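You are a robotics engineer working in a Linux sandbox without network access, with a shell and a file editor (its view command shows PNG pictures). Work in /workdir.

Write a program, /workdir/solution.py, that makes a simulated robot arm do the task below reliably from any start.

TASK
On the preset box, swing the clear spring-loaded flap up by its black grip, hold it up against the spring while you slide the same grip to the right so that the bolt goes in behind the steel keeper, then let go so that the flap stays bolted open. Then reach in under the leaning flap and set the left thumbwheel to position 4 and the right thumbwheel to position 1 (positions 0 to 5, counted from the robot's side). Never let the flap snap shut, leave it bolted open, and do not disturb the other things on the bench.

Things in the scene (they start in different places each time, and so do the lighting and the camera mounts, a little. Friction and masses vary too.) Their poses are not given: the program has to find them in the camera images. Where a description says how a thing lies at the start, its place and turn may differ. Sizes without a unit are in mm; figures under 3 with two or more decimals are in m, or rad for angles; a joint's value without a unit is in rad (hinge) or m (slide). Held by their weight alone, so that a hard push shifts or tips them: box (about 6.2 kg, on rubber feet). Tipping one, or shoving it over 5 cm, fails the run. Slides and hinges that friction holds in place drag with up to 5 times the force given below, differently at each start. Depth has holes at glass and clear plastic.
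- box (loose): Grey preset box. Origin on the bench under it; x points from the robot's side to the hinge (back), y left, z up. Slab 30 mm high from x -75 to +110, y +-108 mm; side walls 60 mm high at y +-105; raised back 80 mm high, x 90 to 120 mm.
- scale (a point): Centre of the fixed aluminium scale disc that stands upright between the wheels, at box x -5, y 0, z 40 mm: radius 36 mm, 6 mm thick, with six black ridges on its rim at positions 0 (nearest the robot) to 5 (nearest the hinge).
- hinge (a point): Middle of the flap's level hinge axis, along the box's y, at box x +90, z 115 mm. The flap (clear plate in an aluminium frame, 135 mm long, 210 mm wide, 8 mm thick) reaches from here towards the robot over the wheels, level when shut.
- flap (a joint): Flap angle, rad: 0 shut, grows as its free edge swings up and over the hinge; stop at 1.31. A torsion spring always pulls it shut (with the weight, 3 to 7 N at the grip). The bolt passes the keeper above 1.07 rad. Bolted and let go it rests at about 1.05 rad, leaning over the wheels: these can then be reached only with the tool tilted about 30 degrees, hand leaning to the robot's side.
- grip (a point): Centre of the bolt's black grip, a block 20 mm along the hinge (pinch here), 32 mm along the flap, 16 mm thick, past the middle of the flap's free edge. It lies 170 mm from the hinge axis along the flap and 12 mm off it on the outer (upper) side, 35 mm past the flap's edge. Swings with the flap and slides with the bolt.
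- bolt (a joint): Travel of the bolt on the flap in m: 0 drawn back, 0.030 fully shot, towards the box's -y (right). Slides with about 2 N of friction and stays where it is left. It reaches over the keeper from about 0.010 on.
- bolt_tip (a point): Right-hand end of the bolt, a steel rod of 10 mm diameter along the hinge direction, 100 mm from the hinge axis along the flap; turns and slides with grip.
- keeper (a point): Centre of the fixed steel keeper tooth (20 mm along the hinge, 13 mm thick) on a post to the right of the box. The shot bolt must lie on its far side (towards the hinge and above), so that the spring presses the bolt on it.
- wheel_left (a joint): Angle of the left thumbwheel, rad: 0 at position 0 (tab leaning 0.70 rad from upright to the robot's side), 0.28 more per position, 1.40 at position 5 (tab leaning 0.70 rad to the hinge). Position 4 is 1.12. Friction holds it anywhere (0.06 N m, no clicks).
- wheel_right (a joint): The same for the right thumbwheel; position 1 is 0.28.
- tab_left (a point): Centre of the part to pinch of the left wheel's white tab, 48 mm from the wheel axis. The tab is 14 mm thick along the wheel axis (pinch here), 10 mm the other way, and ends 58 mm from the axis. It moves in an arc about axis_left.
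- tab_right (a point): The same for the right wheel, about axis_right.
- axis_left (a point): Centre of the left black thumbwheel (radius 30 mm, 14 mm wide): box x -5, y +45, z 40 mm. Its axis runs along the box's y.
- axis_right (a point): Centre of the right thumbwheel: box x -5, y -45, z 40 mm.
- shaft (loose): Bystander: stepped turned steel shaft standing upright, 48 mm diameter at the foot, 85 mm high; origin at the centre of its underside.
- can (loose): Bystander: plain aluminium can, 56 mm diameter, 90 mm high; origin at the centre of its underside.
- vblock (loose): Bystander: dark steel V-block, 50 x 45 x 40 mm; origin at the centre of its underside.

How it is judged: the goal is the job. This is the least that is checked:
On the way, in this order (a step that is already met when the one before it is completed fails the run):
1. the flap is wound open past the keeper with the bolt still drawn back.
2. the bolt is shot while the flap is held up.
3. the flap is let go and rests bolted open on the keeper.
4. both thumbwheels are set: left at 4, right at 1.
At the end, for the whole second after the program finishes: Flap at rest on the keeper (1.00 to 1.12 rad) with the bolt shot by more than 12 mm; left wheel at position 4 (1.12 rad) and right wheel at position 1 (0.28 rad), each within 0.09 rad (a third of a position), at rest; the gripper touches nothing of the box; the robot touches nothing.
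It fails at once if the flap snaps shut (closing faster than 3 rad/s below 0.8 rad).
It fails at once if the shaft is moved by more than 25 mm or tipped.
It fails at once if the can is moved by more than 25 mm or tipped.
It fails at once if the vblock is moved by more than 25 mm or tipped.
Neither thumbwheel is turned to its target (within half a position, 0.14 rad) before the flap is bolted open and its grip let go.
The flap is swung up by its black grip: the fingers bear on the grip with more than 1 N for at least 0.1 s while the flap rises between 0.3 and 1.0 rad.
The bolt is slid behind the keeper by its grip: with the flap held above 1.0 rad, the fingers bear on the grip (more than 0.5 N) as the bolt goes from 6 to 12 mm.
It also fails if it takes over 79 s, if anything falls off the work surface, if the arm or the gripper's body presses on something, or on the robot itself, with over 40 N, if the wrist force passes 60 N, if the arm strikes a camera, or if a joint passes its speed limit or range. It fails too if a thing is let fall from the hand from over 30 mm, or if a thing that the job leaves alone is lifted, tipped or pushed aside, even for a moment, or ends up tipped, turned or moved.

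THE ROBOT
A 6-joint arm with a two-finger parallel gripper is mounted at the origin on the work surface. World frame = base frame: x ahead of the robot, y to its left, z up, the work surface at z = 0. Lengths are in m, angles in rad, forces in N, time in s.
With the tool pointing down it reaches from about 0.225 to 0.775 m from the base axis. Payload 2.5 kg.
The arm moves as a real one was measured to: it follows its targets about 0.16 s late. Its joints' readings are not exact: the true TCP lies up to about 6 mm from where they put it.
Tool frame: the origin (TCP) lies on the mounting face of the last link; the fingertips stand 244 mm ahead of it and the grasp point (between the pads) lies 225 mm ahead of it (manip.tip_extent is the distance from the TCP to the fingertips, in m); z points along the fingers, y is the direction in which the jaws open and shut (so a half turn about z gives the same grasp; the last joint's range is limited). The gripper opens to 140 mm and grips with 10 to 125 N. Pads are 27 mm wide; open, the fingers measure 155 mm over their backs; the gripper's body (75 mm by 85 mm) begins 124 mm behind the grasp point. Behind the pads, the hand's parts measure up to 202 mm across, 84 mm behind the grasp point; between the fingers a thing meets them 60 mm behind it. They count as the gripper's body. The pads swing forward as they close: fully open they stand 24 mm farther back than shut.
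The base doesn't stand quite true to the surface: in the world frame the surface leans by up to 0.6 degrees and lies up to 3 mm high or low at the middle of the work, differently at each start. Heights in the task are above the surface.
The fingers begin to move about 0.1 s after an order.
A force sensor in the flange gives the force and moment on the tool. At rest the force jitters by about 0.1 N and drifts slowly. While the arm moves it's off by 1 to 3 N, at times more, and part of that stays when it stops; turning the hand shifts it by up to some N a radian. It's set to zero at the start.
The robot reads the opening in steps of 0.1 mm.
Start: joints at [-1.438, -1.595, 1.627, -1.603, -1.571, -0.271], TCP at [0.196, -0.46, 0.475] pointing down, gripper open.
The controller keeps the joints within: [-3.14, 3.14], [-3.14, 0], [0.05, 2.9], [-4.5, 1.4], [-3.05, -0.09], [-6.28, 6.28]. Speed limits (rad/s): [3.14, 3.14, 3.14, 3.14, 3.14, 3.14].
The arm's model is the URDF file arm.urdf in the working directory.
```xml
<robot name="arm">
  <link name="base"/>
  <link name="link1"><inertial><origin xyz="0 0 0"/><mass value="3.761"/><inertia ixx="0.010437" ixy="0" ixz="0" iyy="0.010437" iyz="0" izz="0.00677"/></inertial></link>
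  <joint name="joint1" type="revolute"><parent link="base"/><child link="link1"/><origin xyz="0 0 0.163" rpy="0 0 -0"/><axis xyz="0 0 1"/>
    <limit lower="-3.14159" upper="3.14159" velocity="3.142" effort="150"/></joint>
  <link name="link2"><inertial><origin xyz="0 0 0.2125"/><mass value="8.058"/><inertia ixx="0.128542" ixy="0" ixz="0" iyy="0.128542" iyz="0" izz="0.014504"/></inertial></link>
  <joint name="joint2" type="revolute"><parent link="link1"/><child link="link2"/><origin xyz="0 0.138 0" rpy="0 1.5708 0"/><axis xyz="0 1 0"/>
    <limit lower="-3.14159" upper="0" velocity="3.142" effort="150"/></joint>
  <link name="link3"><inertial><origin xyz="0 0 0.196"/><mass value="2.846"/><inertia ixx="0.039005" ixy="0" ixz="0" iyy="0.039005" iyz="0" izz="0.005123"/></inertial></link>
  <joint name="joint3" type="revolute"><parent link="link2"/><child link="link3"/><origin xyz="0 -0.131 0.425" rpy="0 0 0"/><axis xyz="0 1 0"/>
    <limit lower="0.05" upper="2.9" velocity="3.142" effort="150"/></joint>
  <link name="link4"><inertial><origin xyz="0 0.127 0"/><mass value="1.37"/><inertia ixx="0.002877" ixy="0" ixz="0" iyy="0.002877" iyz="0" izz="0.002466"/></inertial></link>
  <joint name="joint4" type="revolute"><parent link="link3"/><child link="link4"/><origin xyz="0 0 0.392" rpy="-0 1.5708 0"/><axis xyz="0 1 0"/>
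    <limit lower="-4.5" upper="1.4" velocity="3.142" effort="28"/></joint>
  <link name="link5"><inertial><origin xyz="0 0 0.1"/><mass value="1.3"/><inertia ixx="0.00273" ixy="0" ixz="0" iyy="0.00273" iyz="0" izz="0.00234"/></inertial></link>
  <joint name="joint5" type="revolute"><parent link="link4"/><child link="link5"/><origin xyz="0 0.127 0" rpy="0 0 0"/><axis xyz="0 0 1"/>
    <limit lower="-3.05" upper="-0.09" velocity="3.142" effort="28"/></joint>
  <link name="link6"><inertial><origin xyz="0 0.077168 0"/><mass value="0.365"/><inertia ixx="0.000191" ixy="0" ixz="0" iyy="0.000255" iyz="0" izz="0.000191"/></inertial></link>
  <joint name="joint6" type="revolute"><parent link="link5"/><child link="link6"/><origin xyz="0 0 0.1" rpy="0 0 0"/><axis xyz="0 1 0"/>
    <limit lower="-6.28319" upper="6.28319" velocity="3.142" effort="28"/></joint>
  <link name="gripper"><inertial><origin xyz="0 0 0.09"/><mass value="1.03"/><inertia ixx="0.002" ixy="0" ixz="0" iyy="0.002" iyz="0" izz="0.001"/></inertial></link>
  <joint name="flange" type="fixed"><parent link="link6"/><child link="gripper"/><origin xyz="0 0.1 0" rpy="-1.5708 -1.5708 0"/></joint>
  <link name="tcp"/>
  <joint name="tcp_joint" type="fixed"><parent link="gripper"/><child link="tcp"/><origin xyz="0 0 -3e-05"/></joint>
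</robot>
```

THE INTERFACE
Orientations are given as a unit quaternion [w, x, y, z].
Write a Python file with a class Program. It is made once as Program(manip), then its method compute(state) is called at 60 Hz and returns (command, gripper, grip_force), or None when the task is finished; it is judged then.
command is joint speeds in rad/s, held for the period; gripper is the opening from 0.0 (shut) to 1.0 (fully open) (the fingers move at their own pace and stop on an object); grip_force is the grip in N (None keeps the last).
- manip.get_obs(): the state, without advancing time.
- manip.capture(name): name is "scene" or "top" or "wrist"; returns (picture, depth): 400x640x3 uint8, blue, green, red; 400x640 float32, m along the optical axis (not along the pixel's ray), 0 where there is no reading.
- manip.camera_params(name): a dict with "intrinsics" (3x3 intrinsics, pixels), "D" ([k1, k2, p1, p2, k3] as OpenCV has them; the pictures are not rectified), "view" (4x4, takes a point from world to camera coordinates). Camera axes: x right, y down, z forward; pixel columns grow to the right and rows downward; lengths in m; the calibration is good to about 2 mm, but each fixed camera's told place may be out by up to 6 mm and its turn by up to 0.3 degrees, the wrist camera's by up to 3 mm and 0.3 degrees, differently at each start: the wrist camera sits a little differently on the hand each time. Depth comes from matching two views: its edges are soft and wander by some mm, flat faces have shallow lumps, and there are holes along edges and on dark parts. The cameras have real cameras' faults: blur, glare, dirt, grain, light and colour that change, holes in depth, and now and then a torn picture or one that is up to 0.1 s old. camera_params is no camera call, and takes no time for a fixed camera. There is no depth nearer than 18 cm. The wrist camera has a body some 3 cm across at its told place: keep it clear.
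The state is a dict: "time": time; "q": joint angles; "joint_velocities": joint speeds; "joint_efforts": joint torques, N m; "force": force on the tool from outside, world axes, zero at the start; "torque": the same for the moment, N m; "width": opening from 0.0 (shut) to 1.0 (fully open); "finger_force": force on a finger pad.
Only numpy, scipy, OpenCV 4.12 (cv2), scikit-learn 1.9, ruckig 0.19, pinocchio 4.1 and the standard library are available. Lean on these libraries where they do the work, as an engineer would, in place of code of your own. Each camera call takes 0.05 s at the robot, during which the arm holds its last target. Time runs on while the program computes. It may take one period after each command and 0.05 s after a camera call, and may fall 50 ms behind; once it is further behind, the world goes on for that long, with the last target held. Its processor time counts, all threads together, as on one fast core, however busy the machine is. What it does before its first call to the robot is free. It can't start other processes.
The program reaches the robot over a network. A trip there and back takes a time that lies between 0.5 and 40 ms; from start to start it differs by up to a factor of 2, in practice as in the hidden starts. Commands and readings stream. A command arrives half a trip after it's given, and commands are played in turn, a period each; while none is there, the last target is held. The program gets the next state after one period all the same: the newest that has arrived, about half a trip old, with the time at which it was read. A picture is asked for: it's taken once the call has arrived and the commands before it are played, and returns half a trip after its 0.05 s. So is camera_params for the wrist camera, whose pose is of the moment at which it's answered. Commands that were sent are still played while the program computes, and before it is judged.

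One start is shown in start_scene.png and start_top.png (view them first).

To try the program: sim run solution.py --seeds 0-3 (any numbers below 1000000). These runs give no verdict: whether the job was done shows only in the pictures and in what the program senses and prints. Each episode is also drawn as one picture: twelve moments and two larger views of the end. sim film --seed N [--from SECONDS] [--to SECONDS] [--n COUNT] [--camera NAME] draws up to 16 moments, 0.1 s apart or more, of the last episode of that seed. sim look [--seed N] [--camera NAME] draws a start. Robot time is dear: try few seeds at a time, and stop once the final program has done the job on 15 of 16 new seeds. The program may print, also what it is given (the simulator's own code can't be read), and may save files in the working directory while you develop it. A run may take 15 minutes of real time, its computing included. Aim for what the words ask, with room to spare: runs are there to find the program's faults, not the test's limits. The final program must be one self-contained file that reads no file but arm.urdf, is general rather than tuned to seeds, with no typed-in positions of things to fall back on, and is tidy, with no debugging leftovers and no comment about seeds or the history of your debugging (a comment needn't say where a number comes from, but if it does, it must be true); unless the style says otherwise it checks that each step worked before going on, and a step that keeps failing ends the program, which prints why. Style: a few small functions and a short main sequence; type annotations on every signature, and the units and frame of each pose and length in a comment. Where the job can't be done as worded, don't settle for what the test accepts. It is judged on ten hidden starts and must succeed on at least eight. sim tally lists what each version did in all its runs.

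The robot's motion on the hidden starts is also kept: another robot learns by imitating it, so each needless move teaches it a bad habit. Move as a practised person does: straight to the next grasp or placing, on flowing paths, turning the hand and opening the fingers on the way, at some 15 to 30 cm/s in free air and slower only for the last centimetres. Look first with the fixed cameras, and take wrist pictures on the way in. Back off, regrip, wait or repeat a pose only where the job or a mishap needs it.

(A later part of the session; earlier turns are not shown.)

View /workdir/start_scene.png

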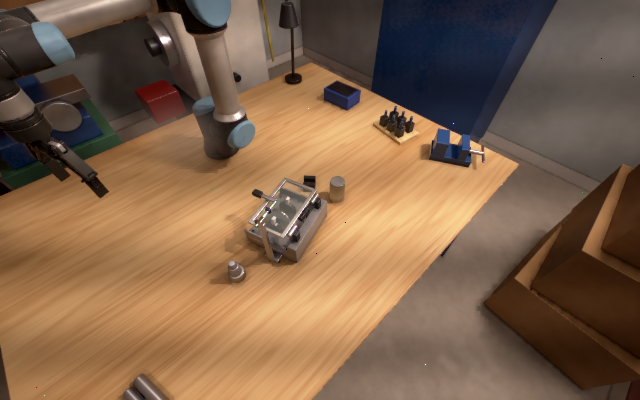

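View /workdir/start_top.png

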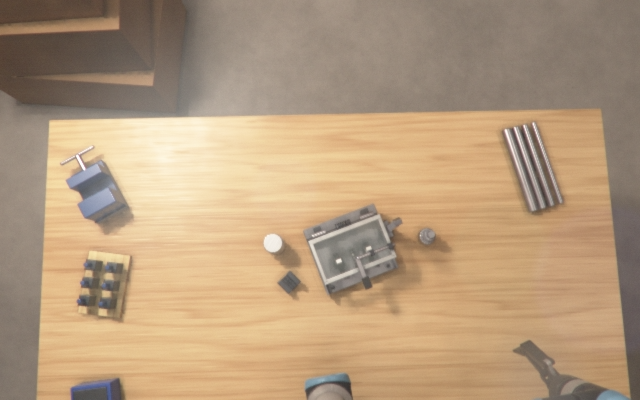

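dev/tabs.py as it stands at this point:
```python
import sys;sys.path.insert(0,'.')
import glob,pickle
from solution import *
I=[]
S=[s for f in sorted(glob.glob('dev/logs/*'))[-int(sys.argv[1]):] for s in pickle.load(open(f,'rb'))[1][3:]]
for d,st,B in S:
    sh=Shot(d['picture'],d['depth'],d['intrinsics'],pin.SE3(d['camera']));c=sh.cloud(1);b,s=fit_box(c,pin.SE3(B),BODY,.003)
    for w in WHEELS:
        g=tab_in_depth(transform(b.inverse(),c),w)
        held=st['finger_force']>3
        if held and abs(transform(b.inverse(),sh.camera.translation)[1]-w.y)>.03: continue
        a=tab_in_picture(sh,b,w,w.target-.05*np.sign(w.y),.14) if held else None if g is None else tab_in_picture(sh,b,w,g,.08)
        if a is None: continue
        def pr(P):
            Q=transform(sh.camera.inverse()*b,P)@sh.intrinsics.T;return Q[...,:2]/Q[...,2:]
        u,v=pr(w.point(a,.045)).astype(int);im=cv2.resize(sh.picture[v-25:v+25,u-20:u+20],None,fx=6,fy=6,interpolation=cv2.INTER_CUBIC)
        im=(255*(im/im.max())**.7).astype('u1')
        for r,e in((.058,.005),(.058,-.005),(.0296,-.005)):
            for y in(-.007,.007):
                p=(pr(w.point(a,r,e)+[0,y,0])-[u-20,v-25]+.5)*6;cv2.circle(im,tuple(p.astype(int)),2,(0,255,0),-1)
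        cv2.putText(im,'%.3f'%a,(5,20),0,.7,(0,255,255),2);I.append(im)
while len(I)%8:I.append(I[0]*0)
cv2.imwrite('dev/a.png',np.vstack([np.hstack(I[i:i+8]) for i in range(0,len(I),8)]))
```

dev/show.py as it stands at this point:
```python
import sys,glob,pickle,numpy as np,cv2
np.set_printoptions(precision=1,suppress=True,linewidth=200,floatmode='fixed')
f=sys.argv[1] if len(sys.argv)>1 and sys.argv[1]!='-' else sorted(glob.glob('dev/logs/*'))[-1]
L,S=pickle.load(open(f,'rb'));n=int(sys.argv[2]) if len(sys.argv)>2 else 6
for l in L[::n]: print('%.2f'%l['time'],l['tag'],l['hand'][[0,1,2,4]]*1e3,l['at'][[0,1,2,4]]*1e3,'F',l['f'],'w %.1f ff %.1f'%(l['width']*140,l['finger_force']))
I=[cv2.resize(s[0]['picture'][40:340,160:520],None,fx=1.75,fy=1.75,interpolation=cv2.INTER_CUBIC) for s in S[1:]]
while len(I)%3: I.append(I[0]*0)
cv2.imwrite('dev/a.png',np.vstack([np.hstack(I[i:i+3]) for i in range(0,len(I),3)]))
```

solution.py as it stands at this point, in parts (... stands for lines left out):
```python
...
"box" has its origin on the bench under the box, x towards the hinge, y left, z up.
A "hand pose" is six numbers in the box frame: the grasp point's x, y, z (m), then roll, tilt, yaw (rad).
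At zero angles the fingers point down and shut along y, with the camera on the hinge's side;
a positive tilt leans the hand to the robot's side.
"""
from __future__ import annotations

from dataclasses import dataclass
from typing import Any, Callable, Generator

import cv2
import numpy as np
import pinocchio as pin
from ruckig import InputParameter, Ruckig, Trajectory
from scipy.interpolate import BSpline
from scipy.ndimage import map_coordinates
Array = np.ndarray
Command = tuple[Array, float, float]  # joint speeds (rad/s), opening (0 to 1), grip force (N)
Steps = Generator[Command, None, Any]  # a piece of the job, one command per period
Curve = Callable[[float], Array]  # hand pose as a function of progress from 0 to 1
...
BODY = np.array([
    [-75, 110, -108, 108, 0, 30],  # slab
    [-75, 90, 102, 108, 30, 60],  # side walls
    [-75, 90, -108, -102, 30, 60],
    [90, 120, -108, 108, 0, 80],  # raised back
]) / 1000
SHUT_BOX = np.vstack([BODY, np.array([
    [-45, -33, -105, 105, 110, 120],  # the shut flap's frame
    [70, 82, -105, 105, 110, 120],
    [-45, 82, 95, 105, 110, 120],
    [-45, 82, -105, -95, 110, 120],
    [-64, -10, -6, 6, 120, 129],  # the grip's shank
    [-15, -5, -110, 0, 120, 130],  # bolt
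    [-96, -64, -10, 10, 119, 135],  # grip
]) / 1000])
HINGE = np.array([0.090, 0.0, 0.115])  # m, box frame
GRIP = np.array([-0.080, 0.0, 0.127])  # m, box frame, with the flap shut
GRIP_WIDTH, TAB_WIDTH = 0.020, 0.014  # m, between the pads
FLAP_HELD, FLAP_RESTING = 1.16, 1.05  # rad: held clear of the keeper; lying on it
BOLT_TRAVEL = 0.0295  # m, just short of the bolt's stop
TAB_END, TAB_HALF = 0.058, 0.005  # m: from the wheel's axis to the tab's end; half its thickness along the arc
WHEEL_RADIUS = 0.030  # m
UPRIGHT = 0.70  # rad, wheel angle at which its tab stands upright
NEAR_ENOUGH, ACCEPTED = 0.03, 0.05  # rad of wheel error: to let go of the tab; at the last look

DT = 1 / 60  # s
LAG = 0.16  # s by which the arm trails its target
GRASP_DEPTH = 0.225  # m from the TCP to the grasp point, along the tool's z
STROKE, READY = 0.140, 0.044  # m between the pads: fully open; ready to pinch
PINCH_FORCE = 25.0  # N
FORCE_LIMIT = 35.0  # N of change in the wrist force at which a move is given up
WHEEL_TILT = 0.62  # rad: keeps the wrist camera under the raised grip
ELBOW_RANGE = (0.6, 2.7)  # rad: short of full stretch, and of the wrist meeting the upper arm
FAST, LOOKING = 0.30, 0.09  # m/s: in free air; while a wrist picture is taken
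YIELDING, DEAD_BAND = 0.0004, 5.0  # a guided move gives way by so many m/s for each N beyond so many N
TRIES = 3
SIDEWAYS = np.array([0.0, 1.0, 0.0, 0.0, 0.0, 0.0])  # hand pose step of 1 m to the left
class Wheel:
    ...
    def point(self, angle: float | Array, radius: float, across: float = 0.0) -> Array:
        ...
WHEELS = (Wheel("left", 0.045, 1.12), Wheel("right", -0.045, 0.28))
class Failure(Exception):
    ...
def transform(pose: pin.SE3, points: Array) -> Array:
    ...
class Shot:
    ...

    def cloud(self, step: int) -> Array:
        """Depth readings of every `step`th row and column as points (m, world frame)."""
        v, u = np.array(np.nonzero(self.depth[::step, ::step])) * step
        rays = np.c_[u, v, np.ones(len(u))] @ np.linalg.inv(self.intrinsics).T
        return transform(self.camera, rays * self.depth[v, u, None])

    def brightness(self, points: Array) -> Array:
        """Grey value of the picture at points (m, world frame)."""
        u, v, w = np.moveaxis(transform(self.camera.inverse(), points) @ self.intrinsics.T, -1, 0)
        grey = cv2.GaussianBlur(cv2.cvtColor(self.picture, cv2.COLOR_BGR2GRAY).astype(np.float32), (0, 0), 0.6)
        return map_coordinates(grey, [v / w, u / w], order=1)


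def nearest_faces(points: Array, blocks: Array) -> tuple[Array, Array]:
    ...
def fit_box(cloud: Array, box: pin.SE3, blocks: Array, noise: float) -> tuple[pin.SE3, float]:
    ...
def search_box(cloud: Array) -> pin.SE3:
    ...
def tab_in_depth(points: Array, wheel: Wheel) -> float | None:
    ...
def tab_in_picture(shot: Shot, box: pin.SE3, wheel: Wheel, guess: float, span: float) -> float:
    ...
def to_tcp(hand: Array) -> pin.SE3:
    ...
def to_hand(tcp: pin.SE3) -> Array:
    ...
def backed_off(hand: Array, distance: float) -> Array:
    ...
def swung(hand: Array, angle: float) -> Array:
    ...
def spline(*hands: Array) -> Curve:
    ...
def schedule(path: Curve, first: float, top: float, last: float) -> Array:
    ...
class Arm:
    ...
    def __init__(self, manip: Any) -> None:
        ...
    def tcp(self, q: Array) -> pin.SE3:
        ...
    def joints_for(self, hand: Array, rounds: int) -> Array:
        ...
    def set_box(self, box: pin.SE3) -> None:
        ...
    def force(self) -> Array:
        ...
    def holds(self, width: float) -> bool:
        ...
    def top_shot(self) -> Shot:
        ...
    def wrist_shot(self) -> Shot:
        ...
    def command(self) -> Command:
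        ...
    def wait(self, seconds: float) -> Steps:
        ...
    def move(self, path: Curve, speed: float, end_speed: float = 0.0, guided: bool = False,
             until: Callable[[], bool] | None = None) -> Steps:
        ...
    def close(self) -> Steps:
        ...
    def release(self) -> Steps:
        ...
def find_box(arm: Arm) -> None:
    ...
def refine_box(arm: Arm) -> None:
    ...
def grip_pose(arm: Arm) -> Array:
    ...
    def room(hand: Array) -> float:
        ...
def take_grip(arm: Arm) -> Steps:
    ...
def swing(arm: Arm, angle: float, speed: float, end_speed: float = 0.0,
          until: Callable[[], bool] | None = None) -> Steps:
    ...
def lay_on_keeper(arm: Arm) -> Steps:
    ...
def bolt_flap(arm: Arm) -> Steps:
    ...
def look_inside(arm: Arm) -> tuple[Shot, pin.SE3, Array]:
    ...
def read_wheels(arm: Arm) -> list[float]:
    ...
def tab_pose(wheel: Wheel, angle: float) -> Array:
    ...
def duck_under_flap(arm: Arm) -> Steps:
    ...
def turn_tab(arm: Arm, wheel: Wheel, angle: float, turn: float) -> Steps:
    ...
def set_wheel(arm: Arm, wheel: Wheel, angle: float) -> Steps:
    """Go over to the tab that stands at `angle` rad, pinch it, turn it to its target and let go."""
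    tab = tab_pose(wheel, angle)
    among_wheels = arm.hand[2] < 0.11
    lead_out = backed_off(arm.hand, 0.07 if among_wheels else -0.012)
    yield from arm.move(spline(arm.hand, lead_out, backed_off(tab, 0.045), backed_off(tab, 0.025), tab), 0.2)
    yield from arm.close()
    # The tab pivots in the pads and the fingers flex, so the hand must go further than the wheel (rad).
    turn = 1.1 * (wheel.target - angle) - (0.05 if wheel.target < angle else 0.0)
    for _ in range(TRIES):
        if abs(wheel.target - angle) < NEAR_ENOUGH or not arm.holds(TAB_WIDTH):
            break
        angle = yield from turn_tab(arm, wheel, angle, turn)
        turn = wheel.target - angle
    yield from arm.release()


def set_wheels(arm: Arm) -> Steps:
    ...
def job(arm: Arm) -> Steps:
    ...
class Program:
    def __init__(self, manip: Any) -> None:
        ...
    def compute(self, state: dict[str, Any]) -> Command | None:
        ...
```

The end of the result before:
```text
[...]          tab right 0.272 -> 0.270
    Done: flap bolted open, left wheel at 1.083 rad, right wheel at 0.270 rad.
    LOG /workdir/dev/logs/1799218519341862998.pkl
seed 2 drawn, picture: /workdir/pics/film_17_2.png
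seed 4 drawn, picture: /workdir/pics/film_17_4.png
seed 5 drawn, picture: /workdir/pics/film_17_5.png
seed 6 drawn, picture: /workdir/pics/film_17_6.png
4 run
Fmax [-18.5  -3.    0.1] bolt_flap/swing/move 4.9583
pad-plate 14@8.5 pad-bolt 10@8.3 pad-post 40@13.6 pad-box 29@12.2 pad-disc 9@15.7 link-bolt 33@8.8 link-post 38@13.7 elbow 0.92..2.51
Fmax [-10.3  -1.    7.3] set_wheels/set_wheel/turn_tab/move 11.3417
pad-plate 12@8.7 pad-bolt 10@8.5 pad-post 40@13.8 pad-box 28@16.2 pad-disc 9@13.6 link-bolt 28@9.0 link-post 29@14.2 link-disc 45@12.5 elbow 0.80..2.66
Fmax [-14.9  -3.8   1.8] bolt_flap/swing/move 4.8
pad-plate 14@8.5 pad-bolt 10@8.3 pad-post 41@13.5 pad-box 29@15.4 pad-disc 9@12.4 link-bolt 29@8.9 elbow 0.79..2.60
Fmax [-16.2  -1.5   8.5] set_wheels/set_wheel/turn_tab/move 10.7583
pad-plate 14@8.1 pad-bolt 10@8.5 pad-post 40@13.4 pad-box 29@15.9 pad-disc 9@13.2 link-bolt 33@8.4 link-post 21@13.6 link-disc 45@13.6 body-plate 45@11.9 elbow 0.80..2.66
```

```bash
cd /workdir; python dev/tabs.py 4; python dev/show.py - 3 | awk '$1>10.3 && $1<13.3'; python dev/tabs.py 4
```

View /workdir/dev/a.png

```text
10.32 set_wheels/set_wheel/close [-31.6  45.0  95.8 620.0] [-31.7  45.0  95.9 619.8] F [-0.3 -0.1 -0.3] w 27.9 ff 0.0
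10.38 set_wheels/set_wheel/close [-31.6  45.0  95.8 620.0] [-31.6  45.0  95.9 619.9] F [-0.2  0.0  0.1] w 15.4 ff 0.0
10.43 set_wheels/set_wheel/close/wait [-31.6  45.0  95.8 620.0] [-31.6  45.1  95.9 620.1] F [-6.5 -0.0  4.4] w 12.2 ff 27.0
10.47 set_wheels/set_wheel/turn_tab/move [-31.5  45.0  95.8 620.0] [-31.6  45.1  95.9 620.1] F [-6.0 -0.3  4.2] w 12.2 ff 27.0
10.53 set_wheels/set_wheel/turn_tab/move [-31.3  45.0  96.0 620.0] [-31.6  45.1  96.0 620.2] F [-6.4 -0.1  4.5] w 12.2 ff 27.0
10.57 set_wheels/set_wheel/turn_tab/move [-30.4  45.0  96.4 620.0] [-31.6  45.1  96.0 620.2] F [-6.4 -0.2  4.5] w 12.2 ff 27.0
10.62 set_wheels/set_wheel/turn_tab/move [-28.3  45.0  97.2 620.0] [-31.6  45.1  96.0 620.0] F [-8.8 -0.1  5.3] w 12.2 ff 27.1
10.68 set_wheels/set_wheel/turn_tab/move [-25.7  45.0  98.2 620.0] [-31.2  45.1  96.1 619.7] F [-10.1  -0.6   5.7] w 12.2 ff 27.2
10.72 set_wheels/set_wheel/turn_tab/move [-22.8  45.0  99.0 620.0] [-30.3  45.1  96.4 619.6] F [-13.1  -0.7   7.0] w 12.2 ff 27.5
10.78 set_wheels/set_wheel/turn_tab/move [-19.9  45.0  99.7 620.0] [-28.8  45.1  97.0 619.4] F [-15.7  -0.9   7.9] w 12.2 ff 27.7
10.82 set_wheels/set_wheel/turn_tab/move [-17.0  45.0 100.3 620.0] [-26.7  45.2  97.7 619.1] F [-14.7  -0.9   7.3] w 12.2 ff 27.8
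10.88 set_wheels/set_wheel/turn_tab/move [-14.0  45.0 100.6 620.0] [-24.2  45.1  98.3 619.0] F [-14.2  -0.7   6.8] w 12.2 ff 27.8
10.93 set_wheels/set_wheel/turn_tab/move [-11.0  45.0 100.7 620.0] [-21.5  45.1  99.0 619.0] F [-13.8  -0.8   6.8] w 12.2 ff 28.0
10.97 set_wheels/set_wheel/turn_tab/move [ -8.0  44.9 100.7 620.0] [-18.7  45.1  99.6 619.1] F [-13.8  -1.3   6.7] w 12.2 ff 28.1
11.03 set_wheels/set_wheel/turn_tab/move [ -5.1  44.9 100.4 620.0] [-15.8  45.1 100.0 619.2] F [-14.3  -0.3   8.1] w 12.3 ff 28.3
11.07 set_wheels/set_wheel/turn_tab/move [ -2.1  44.9 100.0 620.0] [-12.8  45.1 100.3 619.5] F [-13.4  -0.7   8.2] w 12.3 ff 28.6
11.12 set_wheels/set_wheel/turn_tab/move [  0.8  44.9  99.5 620.0] [ -9.8  45.1 100.5 619.8] F [-12.9  -0.9   8.9] w 12.3 ff 28.8
11.18 set_wheels/set_wheel/turn_tab/move [  3.7  44.9  98.7 620.0] [ -6.7  45.1 100.5 620.2] F [-11.9  -1.1   9.7] w 12.3 ff 29.0
11.22 set_wheels/set_wheel/turn_tab/move [  6.5  44.9  97.8 620.0] [ -3.7  45.1 100.4 620.6] F [-11.7  -0.5  10.2] w 12.3 ff 29.2
11.28 set_wheels/set_wheel/turn_tab/move [  9.3  44.9  96.8 620.0] [ -0.6  45.1 100.1 621.0] F [-11.7  -1.2  11.1] w 12.3 ff 29.4
11.32 set_wheels/set_wheel/turn_tab/move [ 11.8  44.9  95.7 620.0] [  2.4  45.1  99.6 621.4] F [-11.0  -0.4  11.7] w 12.3 ff 29.5
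11.38 set_wheels/set_wheel/turn_tab/move [ 13.4  44.9  94.8 620.0] [  5.3  45.1  98.9 621.8] F [-10.3  -0.8  11.5] w 12.3 ff 29.7
11.43 set_wheels/set_wheel/turn_tab/move [ 14.1  44.9  94.5 620.0] [  8.1  45.1  98.2 622.2] F [-9.8 -0.6 12.3] w 12.3 ff 29.8
11.47 set_wheels/set_wheel/turn_tab/move [ 14.2  44.9  94.5 620.0] [ 10.5  45.0  97.4 622.4] F [-8.9 -0.5 13.1] w 12.3 ff 30.0
11.53 set_wheels/set_wheel/turn_tab/wait [ 14.2  44.9  94.5 620.0] [ 12.2  45.0  96.7 622.6] F [-8.0 -0.2 12.8] w 12.3 ff 30.0
11.57 set_wheels/set_wheel/turn_tab/wait [ 14.2  44.9  94.5 620.0] [ 13.3  45.0  96.4 622.8] F [-7.6 -0.7 12.7] w 12.3 ff 30.1
11.62 set_wheels/set_wheel/turn_tab/wait [ 14.2  44.9  94.5 620.0] [ 14.0  45.0  96.1 622.9] F [-7.7 -0.3 12.4] w 12.3 ff 30.1
11.68 set_wheels/set_wheel/turn_tab/wait [ 14.2  44.9  94.5 620.0] [ 14.3  45.0  95.9 622.9] F [-7.5 -0.8 12.6] w 12.3 ff 30.1
11.78 set_wheels/set_wheel/release/wait [ 14.2  44.9  94.5 620.0] [ 14.6  45.0  95.8 622.9] F [-7.6 -0.3 12.7] w 12.3 ff 30.1
11.83 set_wheels/set_wheel/release/wait [ 14.2  44.9  94.5 620.0] [ 14.7  45.0  95.8 622.9] F [-7.8 -0.5 12.5] w 12.3 ff 30.1
11.88 set_wheels/set_wheel/release/wait [ 14.2  44.9  94.5 620.0] [ 14.7  45.0  95.8 622.9] F [-0.7 -0.1  5.8] w 13.1 ff 16.0
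11.93 set_wheels/set_wheel/release/wait [ 14.2  44.9  94.5 620.0] [ 14.3  45.0  95.0 620.9] F [ 0.0  0.1 -0.5] w 24.3 ff 0.0
11.98 set_wheels/set_wheel/move [ 14.2  44.9  94.5 620.0] [ 14.2  44.9  94.6 620.2] F [-0.4  0.2 -0.3] w 36.6 ff 0.0
12.03 set_wheels/set_wheel/move [ 14.0  44.9  94.7 620.0] [ 14.2  44.9  94.6 620.1] F [-0.5  0.5 -0.2] w 43.7 ff 0.0
12.08 set_wheels/set_wheel/move [ 13.4  44.9  95.6 620.0] [ 14.2  44.9  94.5 620.0] F [-0.4  0.4 -0.3] w 44.0 ff 0.0
12.13 set_wheels/set_wheel/move [ 12.0  44.9  97.6 620.0] [ 14.1  44.9  94.6 619.9] F [ 0.0  0.4 -0.5] w 44.0 ff 0.0
12.18 set_wheels/set_wheel/move [  9.5  44.7 101.0 620.0] [ 13.8  44.9  94.9 619.8] F [ 0.0  0.4 -0.7] w 44.0 ff 0.0
12.23 set_wheels/set_wheel/move [  6.1  44.3 105.8 620.0] [ 13.0  44.9  95.9 619.6] F [ 0.2  0.3 -0.9] w 44.0 ff 0.0
12.28 set_wheels/set_wheel/move [  1.7  43.2 111.9 620.0] [ 11.7  44.8  97.7 619.4] F [ 0.4 -0.2 -1.4] w 44.0 ff 0.0
12.33 set_wheels/set_wheel/move [ -3.3  41.0 119.0 620.0] [  9.5  44.5 100.7 619.2] F [ 0.9  0.3 -1.0] w 44.0 ff 0.0
12.38 set_wheels/set_wheel/move [ -8.6  37.2 126.3 620.0] [  6.4  44.0 104.8 619.0] F [ 0.5  0.2 -0.9] w 44.0 ff 0.0
12.43 set_wheels/set_wheel/move [-13.2  31.2 132.6 620.0] [  2.7  42.8 110.3 619.1] F [ 0.6  1.2 -0.9] w 44.0 ff 0.0
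12.48 set_wheels/set_wheel/move [-16.4  22.9 137.0 620.0] [ -1.6  40.6 116.6 619.3] F [ 0.2  1.5 -0.6] w 44.0 ff 0.0
12.53 set_wheels/set_wheel/move [-17.9  13.4 139.0 620.0] [ -6.1  37.0 123.1 619.7] F [-0.4  1.2  0.3] w 44.0 ff 0.0
12.58 set_wheels/set_wheel/move [-17.9   3.4 138.8 620.0] [-10.0  31.6 128.9 620.1] F [-0.1  0.8 -0.2] w 44.0 ff 0.0
12.63 set_wheels/set_wheel/move [-16.8  -6.3 137.1 620.0] [-13.1  24.6 133.4 620.6] F [-0.1  0.5  0.8] w 44.0 ff 0.0
12.68 set_wheels/set_wheel/move [-15.0 -15.7 134.4 620.0] [-15.0  16.3 136.0 620.8] F [-1.2  0.3  0.4] w 44.0 ff 0.0
12.73 set_wheels/set_wheel/move [-12.6 -24.7 130.9 620.0] [-15.7   7.4 136.9 620.8] F [-1.6 -0.0  0.3] w 44.0 ff 0.0
12.78 set_wheels/set_wheel/move [ -9.6 -33.1 126.6 620.0] [-15.4  -1.8 136.3 620.8] F [-1.1  0.1  0.8] w 44.0 ff 0.0
12.83 set_wheels/set_wheel/move [ -5.5 -39.8 120.8 620.0] [-14.2 -10.9 134.4 620.6] F [-1.3  0.5 -0.2] w 44.0 ff 0.0
12.88 set_wheels/set_wheel/move [ -0.6 -43.5 113.9 620.0] [-12.3 -19.8 131.4 620.4] F [-1.6 -0.2  0.9] w 44.0 ff 0.0
12.93 set_wheels/set_wheel/move [  4.1 -44.6 107.3 620.0] [ -9.5 -27.8 127.4 620.5] F [-0.4 -0.1  0.8] w 44.0 ff 0.0
12.98 set_wheels/set_wheel/move [  7.8 -44.9 102.0 620.0] [ -5.8 -34.2 122.4 620.7] F [-0.6 -1.0 -0.2] w 44.0 ff 0.0
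13.03 set_wheels/set_wheel/move [ 10.6 -45.0  98.1 620.0] [ -1.9 -38.7 116.5 620.4] F [-0.2 -1.0 -1.6] w 44.0 ff 0.0
13.08 set_wheels/set_wheel/move [ 12.4 -45.0  95.7 620.0] [  2.0 -41.6 110.8 620.0] F [ 0.8 -0.8 -0.9] w 44.0 ff 0.0
13.13 set_wheels/set_wheel/move [ 13.2 -45.0  94.5 620.0] [  5.5 -43.2 105.6 619.7] F [ 1.0  0.8 -0.7] w 44.0 ff 0.0
13.18 set_wheels/set_wheel/move [ 13.5 -45.0  94.1 620.0] [  8.3 -44.1 101.4 619.4] F [ 0.4  0.3 -1.1] w 44.0 ff 0.0
13.23 set_wheels/set_wheel/close/wait [ 13.5 -45.0  94.1 620.0] [ 10.3 -44.5  98.4 619.3] F [ 0.9  0.1 -0.4] w 44.0 ff 0.0
13.28 set_wheels/set_wheel/close/wait [ 13.5 -45.0  94.1 620.0] [ 11.6 -44.8  96.4 619.2] F [ 0.3 -0.5 -0.8] w 44.0 ff 0.0
```

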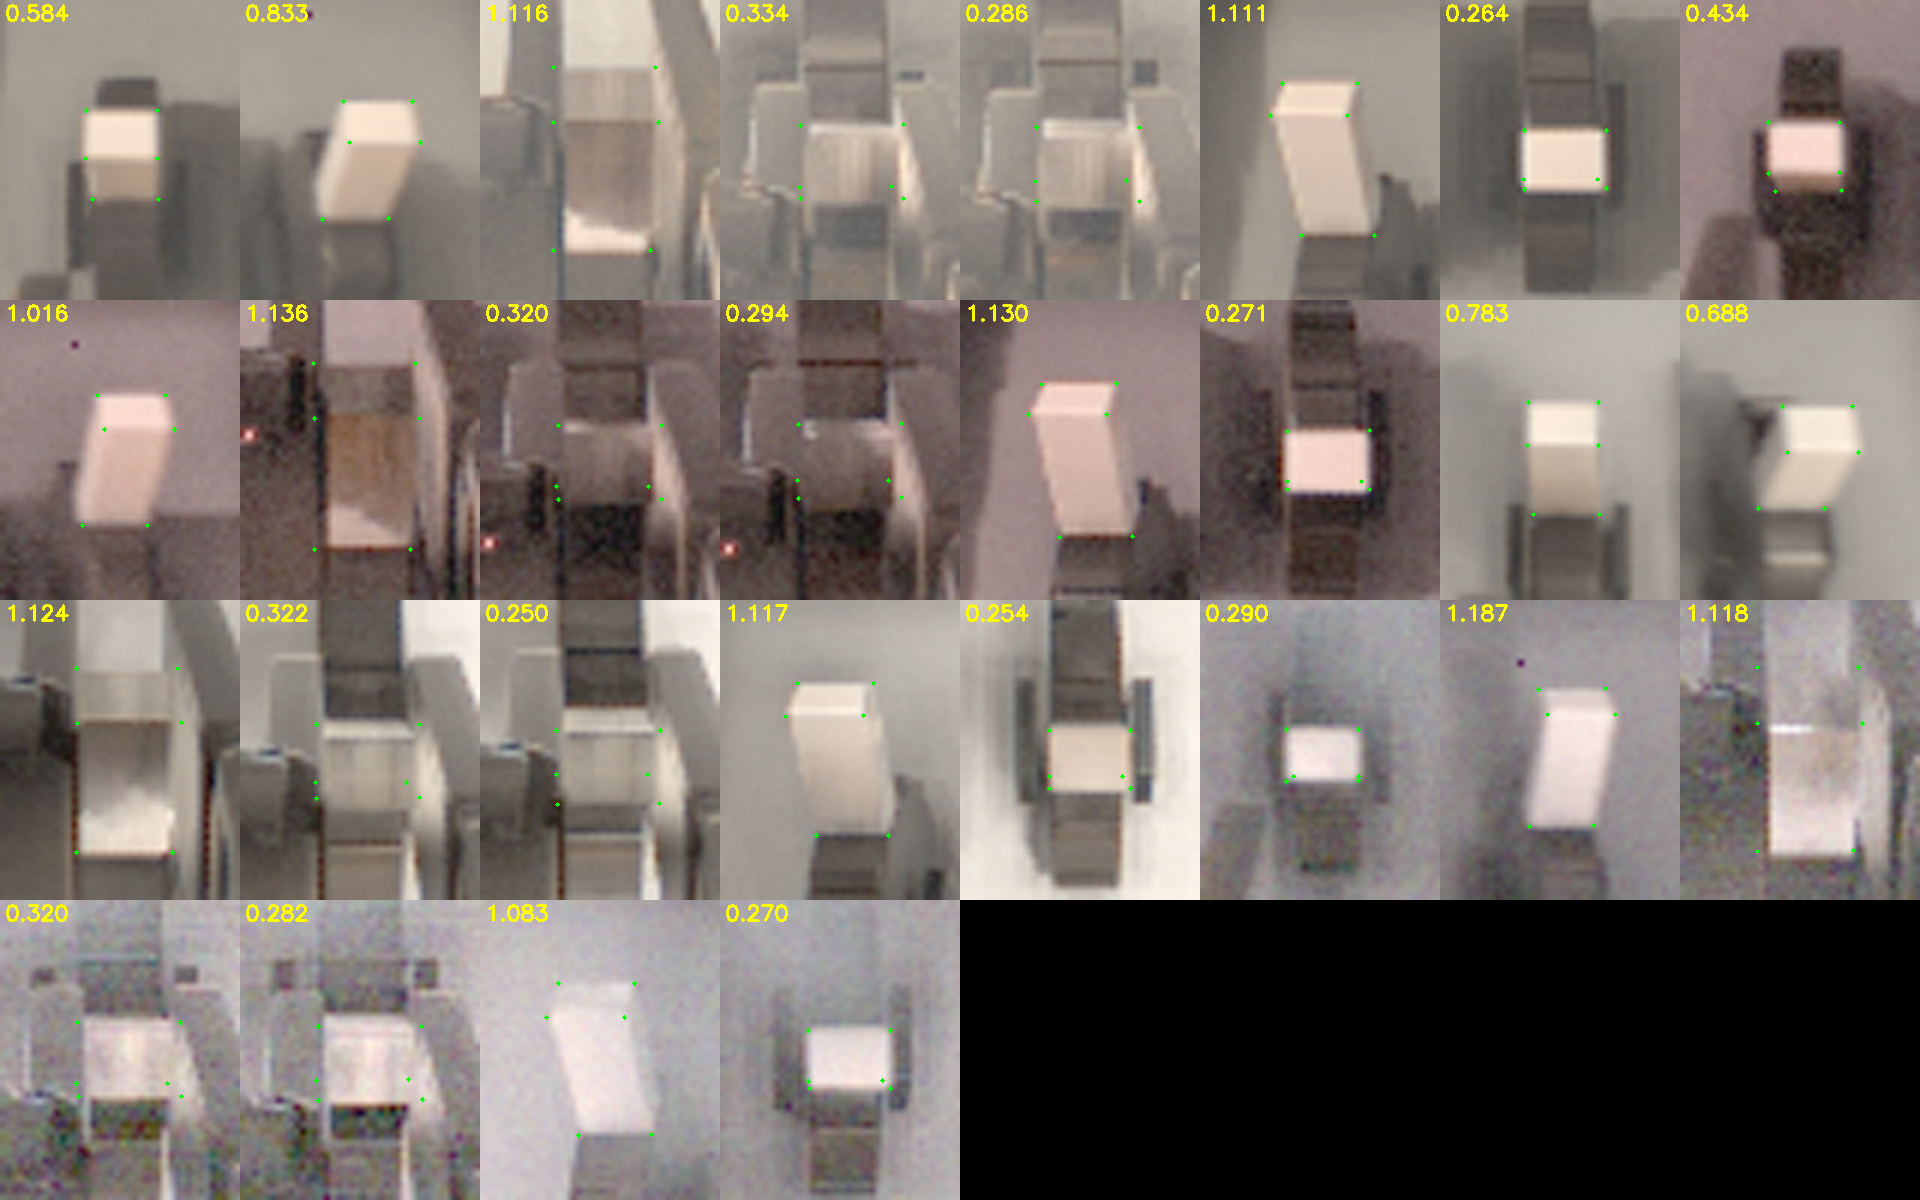

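```bash
cd /workdir; python - <<'E'
s=open('solution.py').read()
def rep(a,b):
    global s
    assert s.count(a)==1,a
    s=s.replace(a,b)
rep("(0.05 if wheel.target","(0.08 if wheel.target")
rep("= 0.03, 0.05","= 0.035, 0.05")
rep("from dataclasses import dataclass\n","from dataclasses import dataclass\nfrom functools import cached_property\n")
rep('''    def brightness(self''','''    @cached_property
    def grey(self) -> Array:
        return cv2.GaussianBlur(cv2.cvtColor(self.picture, cv2.COLOR_BGR2GRAY).astype(np.float32), (0, 0), 0.6)

    def brightness(self''')
rep('''        grey = cv2.GaussianBlur(cv2.cvtColor(self.picture, cv2.COLOR_BGR2GRAY).astype(np.float32), (0, 0), 0.6)
        return map_coordinates(grey,''','''        return map_coordinates(self.grey,''')
open('solution.py','w').write(s)
E
cat > dev/ridge.py <<'E'
import sys;sys.path.insert(0,'.')
import glob,pickle
from solution import *
I=[]
for f in sorted(glob.glob('dev/logs/*'))[-7:]:
    d,st,B=pickle.load(open(f,'rb'))[1][-1]
    sh=Shot(d['picture'],d['depth'],d['intrinsics'],pin.SE3(d['camera']));c=sh.cloud(1);b,s=fit_box(c,pin.SE3(B),BODY,.003)
    w=Wheel('s',0,0)
    def pr(P):
        Q=transform(sh.camera.inverse()*b,P)@sh.intrinsics.T;return Q[...,:2]/Q[...,2:]
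    u,v=pr(w.point(.6,.036)).astype(int);im=cv2.resize(sh.picture[v-35:v+35,u-13:u+13],None,fx=10,fy=10,interpolation=cv2.INTER_CUBIC)
    im=(255*(im/im.max())**.6).astype('u1')
    for k in range(6):
        for y in(-.005,.005):
            p=(pr(w.point(.28*k,.039)+[0,y,0])-[u-13,v-35]+.5)*10;cv2.circle(im,tuple(p.astype(int)),3,(0,255,0),-1)
    I.append(im)
cv2.imwrite('dev/a.png',np.hstack(I))
E
python dev/ridge.py; cat solution.py | sed -n '195,480p'; awk 'length>120' solution.py
```

View /workdir/dev/a.png

```text
            facing = np.sum((edge - wheel.point(angles, radius)) * (eye - edge), axis=1) > 0
            near, far = (shot.brightness(transform(box, wheel.point(angles, radius, across + side) + strip)).mean(axis=0)
                         for side in (-0.001, 0.001))
            score += np.sqrt(np.abs(far - near)) * (1.0 if radius == TAB_END else 0.5 * facing)
    return float(angles[score.argmax()])


# ---------------------------------------------------------------- hand poses and paths

def to_tcp(hand: Array) -> pin.SE3:
    """The TCP (m, tool to box) of a hand pose."""
    rotation = pin.rpy.rpyToMatrix(hand[3], -hand[4], hand[5]) @ np.diag([1.0, -1.0, -1.0])
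    return pin.SE3(rotation, hand[:3] - GRASP_DEPTH * rotation[:, 2])


def to_hand(tcp: pin.SE3) -> Array:
    """The hand pose of a TCP (m, tool to box)."""
    angles = pin.rpy.matrixToRpy(tcp.rotation @ np.diag([1.0, -1.0, -1.0]))
    return np.r_[tcp.translation + GRASP_DEPTH * tcp.rotation[:, 2], angles * [1, -1, 1]]


def backed_off(hand: Array, distance: float) -> Array:
    """The hand pose drawn back `distance` m along the fingers."""
    return hand - np.r_[distance * to_tcp(hand).rotation[:, 2], 0, 0, 0]


def swung(hand: Array, angle: float) -> Array:
    """The hand pose turned with the flap by `angle` rad about the hinge."""
    rotation = pin.rpy.rpyToMatrix(0, angle, 0)
    return to_hand(pin.SE3(rotation, HINGE - rotation @ HINGE) * to_tcp(hand))


def spline(*hands: Array) -> Curve:
    """A smooth path from the first hand pose to the last that cuts the corners at the others."""
    degree = min(3, len(hands) - 1)
    knots = np.r_[np.zeros(degree), np.linspace(0, 1, len(hands) - degree + 1), np.ones(degree)]
    return BSpline(knots, np.array(hands), degree)


def schedule(path: Curve, first: float, top: float, last: float) -> Array:
    """Progress along a path at each period, for the given speeds (m/s); turning counts 0.2 m a radian."""
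    progress = np.linspace(0, 1, 60)
    moves = np.diff([path(u) for u in progress], axis=0) * [1, 1, 1, 0.2, 0.2, 0.2]
    distance = np.r_[0, np.cumsum(np.linalg.norm(moves, axis=1))]
    goal, plan = InputParameter(1), Trajectory(1)
    goal.current_position, goal.current_velocity = [0.0], [first]
    goal.target_position, goal.target_velocity = [distance[-1]], [last]
    goal.max_velocity, goal.max_acceleration, goal.max_jerk = [top], [0.7], [5.0]
    Ruckig(1).calculate(goal, plan)
    times = np.linspace(0, plan.duration, max(1, round(plan.duration / DT)) + 1)[1:]
    return np.interp([plan.at_time(t)[0][0] for t in times], distance, progress)


# ---------------------------------------------------------------- the arm

class Arm:
    """Moves the hand in the box frame and takes the pictures."""

    def __init__(self, manip: Any) -> None:
        self.manip = manip
        self.model = pin.buildModelFromUrdf("arm.urdf")
        self.data = self.model.createData()
        self.frame = self.model.getFrameId("tcp")
        self.state = manip.get_obs()
        self.q = np.array(self.state["q"])  # rad, joint targets
        self.box = pin.SE3.Identity()  # m, box to world
        self.hand = to_hand(self.tcp(self.q))  # target hand pose
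        self.speed = 0.0  # m/s along the path
        self.opening = STROKE  # m
        self.free_force = np.zeros(3)  # N, world frame: the reading with nothing in the hand
        wrist = manip.camera_params("wrist")
        self.wrist_intrinsics = wrist["intrinsics"]
        self.mount = (pin.SE3(wrist["view"]) * self.tcp(self.q)).inverse()  # m, wrist camera to tool

    def tcp(self, q: Array) -> pin.SE3:
        """The TCP (m, tool to world) at joint angles q."""
        pin.framesForwardKinematics(self.model, self.data, q)
        return self.data.oMf[self.frame].copy()

    def joints_for(self, hand: Array, rounds: int) -> Array:
        """Joint angles (rad) for a hand pose, by Newton steps from the present targets."""
        goal, q = self.box * to_tcp(hand), self.q
        for _ in range(rounds):
            error = pin.log6(self.tcp(q).actInv(goal)).vector
            change = np.linalg.solve(pin.computeFrameJacobian(self.model, self.data, q, self.frame), error)
            q = q + change / max(1.0, np.abs(change).max() / 0.2)
        return q

    def set_box(self, box: pin.SE3) -> None:
        """Take a better pose of the box (m, box to world) without moving the hand."""
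        self.box = box
        self.hand = to_hand(box.actInv(self.tcp(self.q)))

    def force(self) -> Array:
        """Force on the hand (N, box frame)."""
        return self.box.rotation.T @ (self.state["force"] - self.free_force)

    def holds(self, width: float) -> bool:
        """Whether the pads press on something about `width` m thick."""
        return abs(self.state["width"] * STROKE - width) < 0.004 and self.state["finger_force"] > PINCH_FORCE / 3

    def top_shot(self) -> Shot:
        params = self.manip.camera_params("top")
        return Shot(*self.manip.capture("top"), params["intrinsics"], pin.SE3(params["view"]).inverse())

    def wrist_shot(self) -> Shot:
        picture, depth = self.manip.capture("wrist")
        state = self.manip.get_obs()
        q = state["q"] - 0.05 * state["joint_velocities"]  # the picture dates from the start of the call
        return Shot(picture, depth, self.wrist_intrinsics, self.tcp(q) * self.mount)

    def command(self) -> Command:
        """One period's command towards the target hand pose."""
        speeds = (self.joints_for(self.hand, 2) - self.q) / DT
        speeds /= max(1.0, np.abs(speeds).max() / 2.5)
        self.q = self.q + speeds * DT
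        return speeds, self.opening / STROKE, PINCH_FORCE

    def wait(self, seconds: float) -> Steps:
        self.speed = 0.0
        for _ in range(round(seconds / DT)):
            yield self.command()

    def move(self, path: Curve, speed: float, end_speed: float = 0.0, guided: bool = False,
             until: Callable[[], bool] | None = None) -> Steps:
        """Follow a path at `speed` m/s; returns whether `until` ended it early.

        A guided move gives way to forces across the path, so that a hinge can lead the hand.
        """
        previous, give = path(0.0), np.zeros(6)  # a hand pose; the hand pose step given way so far
        for progress in schedule(path, self.speed, speed, end_speed):
            hand, force = path(progress), self.force()
            if np.linalg.norm(force) > FORCE_LIMIT:
                raise Failure(f"the hand met a force of {np.linalg.norm(force):.0f} N")
            if until and until():
                self.speed = 0.0
                return True
            if guided:
                ahead = (hand - previous)[:3] / (np.linalg.norm((hand - previous)[:3]) + 1e-12)
                across = force - ahead * (force @ ahead)
                give[:3] += YIELDING * DT * across * (1 - DEAD_BAND / max(DEAD_BAND, np.linalg.norm(across)))
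            self.hand, previous = hand + give, hand
            yield self.command()
        self.speed = end_speed
        return False

    def close(self) -> Steps:
        """Shut the fingers as the hand comes to rest."""
        yield from self.wait(LAG / 2)
        self.opening = 0.0
        yield from self.wait(0.1)  # the fingers' delay: they touch nothing yet
        self.free_force = self.state["force"].copy()
        for _ in range(60):
            if self.state["finger_force"] > PINCH_FORCE / 2:
                break
            yield self.command()
        yield from self.wait(0.08)

    def release(self) -> Steps:
        self.opening = READY
        yield from self.wait(0.22)


# ---------------------------------------------------------------- the flap

def find_box(arm: Arm) -> None:
    """Locate the box with the top camera."""
    for _ in range(TRIES):
        cloud = arm.top_shot().cloud(1)
        box, share = fit_box(cloud, search_box(cloud), SHUT_BOX, 0.008)
        if share > 0.45:
            arm.set_box(box)
            return
    raise Failure("the top camera does not show the shut box")


def refine_box(arm: Arm) -> None:
    """Correct the shut box's pose with the wrist camera."""
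    for _ in range(TRIES):
        box, share = fit_box(arm.wrist_shot().cloud(2), arm.box, SHUT_BOX, 0.004)
        if share > 0.55:
            arm.set_box(box)
            return
    raise Failure("the wrist camera does not show the shut box")


def grip_pose(arm: Arm) -> Array:
    """The least tilted hand pose at the grip that leaves the elbow room at both ends of the swing."""
    def room(hand: Array) -> float:
        folded, stretched = (arm.joints_for(swung(hand, angle), 25)[2] for angle in (0.0, FLAP_HELD))
        return min(0.08, ELBOW_RANGE[1] - folded, (stretched - ELBOW_RANGE[0]) / 2.5)

    return max((np.r_[GRIP, 0, tilt, 0] for tilt in np.arange(0.54, 0.95, 0.04)), key=room)


def take_grip(arm: Arm) -> Steps:
    """Reach for the black grip, looking on the way in, and pinch it."""
    grip = grip_pose(arm)
    arm.opening = READY
    yield from arm.move(spline(arm.hand, *(backed_off(grip, gap) for gap in (0.15, 0.12, 0.08))), FAST, LOOKING)
    for _ in range(TRIES):
        yield from arm.move(spline(arm.hand, backed_off(grip, 0.055)), LOOKING, LOOKING)
        refine_box(arm)
        yield from arm.move(spline(arm.hand, backed_off(arm.hand, -0.012), backed_off(grip, 0.025), grip), LOOKING)
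        yield from arm.close()
        refine_box(arm)  # seen from rest, this fixes the hinge for the swing
        if arm.holds(GRIP_WIDTH) and np.linalg.norm(arm.hand[:3] - GRIP) < 0.012:
            return
        yield from arm.release()
        yield from arm.move(spline(arm.hand, backed_off(grip, 0.08)), FAST)
    raise Failure("could not pinch the grip")


def swing(arm: Arm, angle: float, speed: float, end_speed: float = 0.0,
          until: Callable[[], bool] | None = None) -> Steps:
    """Turn hand and flap together by `angle` rad at `speed` m/s; returns whether `until` ended it early."""
    if not arm.holds(GRIP_WIDTH):
        raise Failure("the grip slipped out of the fingers")
    start = arm.hand
    return (yield from arm.move(lambda u: swung(start, u * angle), speed, end_speed, guided=True, until=until))


def lay_on_keeper(arm: Arm) -> Steps:
    """Lower the flap from its held angle; returns whether the keeper took its load."""
    outward = np.array([np.sin(FLAP_RESTING), 0, np.cos(FLAP_RESTING)])  # box frame, the way the keeper pushes
    yield from swing(arm, FLAP_RESTING + 0.02 - FLAP_HELD, 0.08, 0.018)
    threshold = arm.force() @ outward + 4.0  # N
    return (yield from swing(arm, -0.09, 0.018, until=lambda: arm.force() @ outward > threshold))


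def bolt_flap(arm: Arm) -> Steps:
    """Swing the flap up, shoot the bolt, and let go once it lies on the keeper."""
    shut_tilt = arm.hand[4]  # rad
    yield from swing(arm, 0.3, 0.125, 0.125)  # gently at first: the folded arm's lag bends its path most
    for _ in range(TRIES):
        yield from swing(arm, FLAP_HELD - (shut_tilt - arm.hand[4]), 0.22)
        yield from arm.move(spline(arm.hand, arm.hand - BOLT_TRAVEL * SIDEWAYS), 0.07)
        if (yield from lay_on_keeper(arm)):
            yield from arm.release()
            return
        yield from arm.move(spline(arm.hand, arm.hand + BOLT_TRAVEL * SIDEWAYS), 0.07)
    yield from swing(arm, arm.hand[4] - shut_tilt, 0.125)
    yield from arm.wait(LAG)
    yield from arm.release()
    raise Failure("the bolt does not catch on the keeper; the flap is lowered again")


# ---------------------------------------------------------------- the wheels

def look_inside(arm: Arm) -> tuple[Shot, pin.SE3, Array]:
    """A wrist picture of the open box, the box's pose in it (m, box to world) and its depth (m, box frame)."""
    for _ in range(TRIES):
        shot = arm.wrist_shot()
        cloud = shot.cloud(1)
        box, share = fit_box(cloud, arm.box, BODY, 0.003)
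        if share > 0.5:
            return shot, box, transform(box.inverse(), cloud)
    raise Failure("the wrist camera does not show the box open")


def read_wheels(arm: Arm) -> list[float]:
    """Both wheels' angles (rad)."""
    for _ in range(TRIES):
        shot, box, points = look_inside(arm)
        guesses = [tab_in_depth(points, wheel) for wheel in WHEELS]
        if None not in guesses:
            return [tab_in_picture(shot, box, wheel, guess, 0.08) for wheel, guess in zip(WHEELS, guesses)]
    raise Failure("the wrist camera does not show both tabs")


def tab_pose(wheel: Wheel, angle: float) -> Array:
    """The hand pose that has the fingertips on the tab's end, clear of the wheel's rim."""
    return backed_off(np.r_[wheel.point(angle, 0.052), 0, WHEEL_TILT, 0], 0.010)


def duck_under_flap(arm: Arm) -> Steps:
    """Draw the fingers off the grip and come in under the flap, to where the camera sees both tabs."""
    view = np.array([-0.080, 0.030, 0.160, 0, WHEEL_TILT, 0])  # hand pose
    clear = arm.hand + [-0.050, 0, 0.005, 0, 0.4, 0]  # hand pose on the robot's side of the grip
    above = backed_off(view, 0.07) - view[1] / 2 * SIDEWAYS
    yield from arm.move(spline(arm.hand, clear, above, backed_off(view, 0.03), view), FAST, LOOKING)


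def turn_tab(arm: Arm, wheel: Wheel, angle: float, turn: float) -> Steps:
    """Carry the pinched tab from `angle` on by `turn` (rad); returns the wheel's angle (rad) as seen then."""
    offset = arm.hand - tab_pose(wheel, angle)  # hand pose step
            near, far = (shot.brightness(transform(box, wheel.point(angles, radius, across + side) + strip)).mean(axis=0)
```

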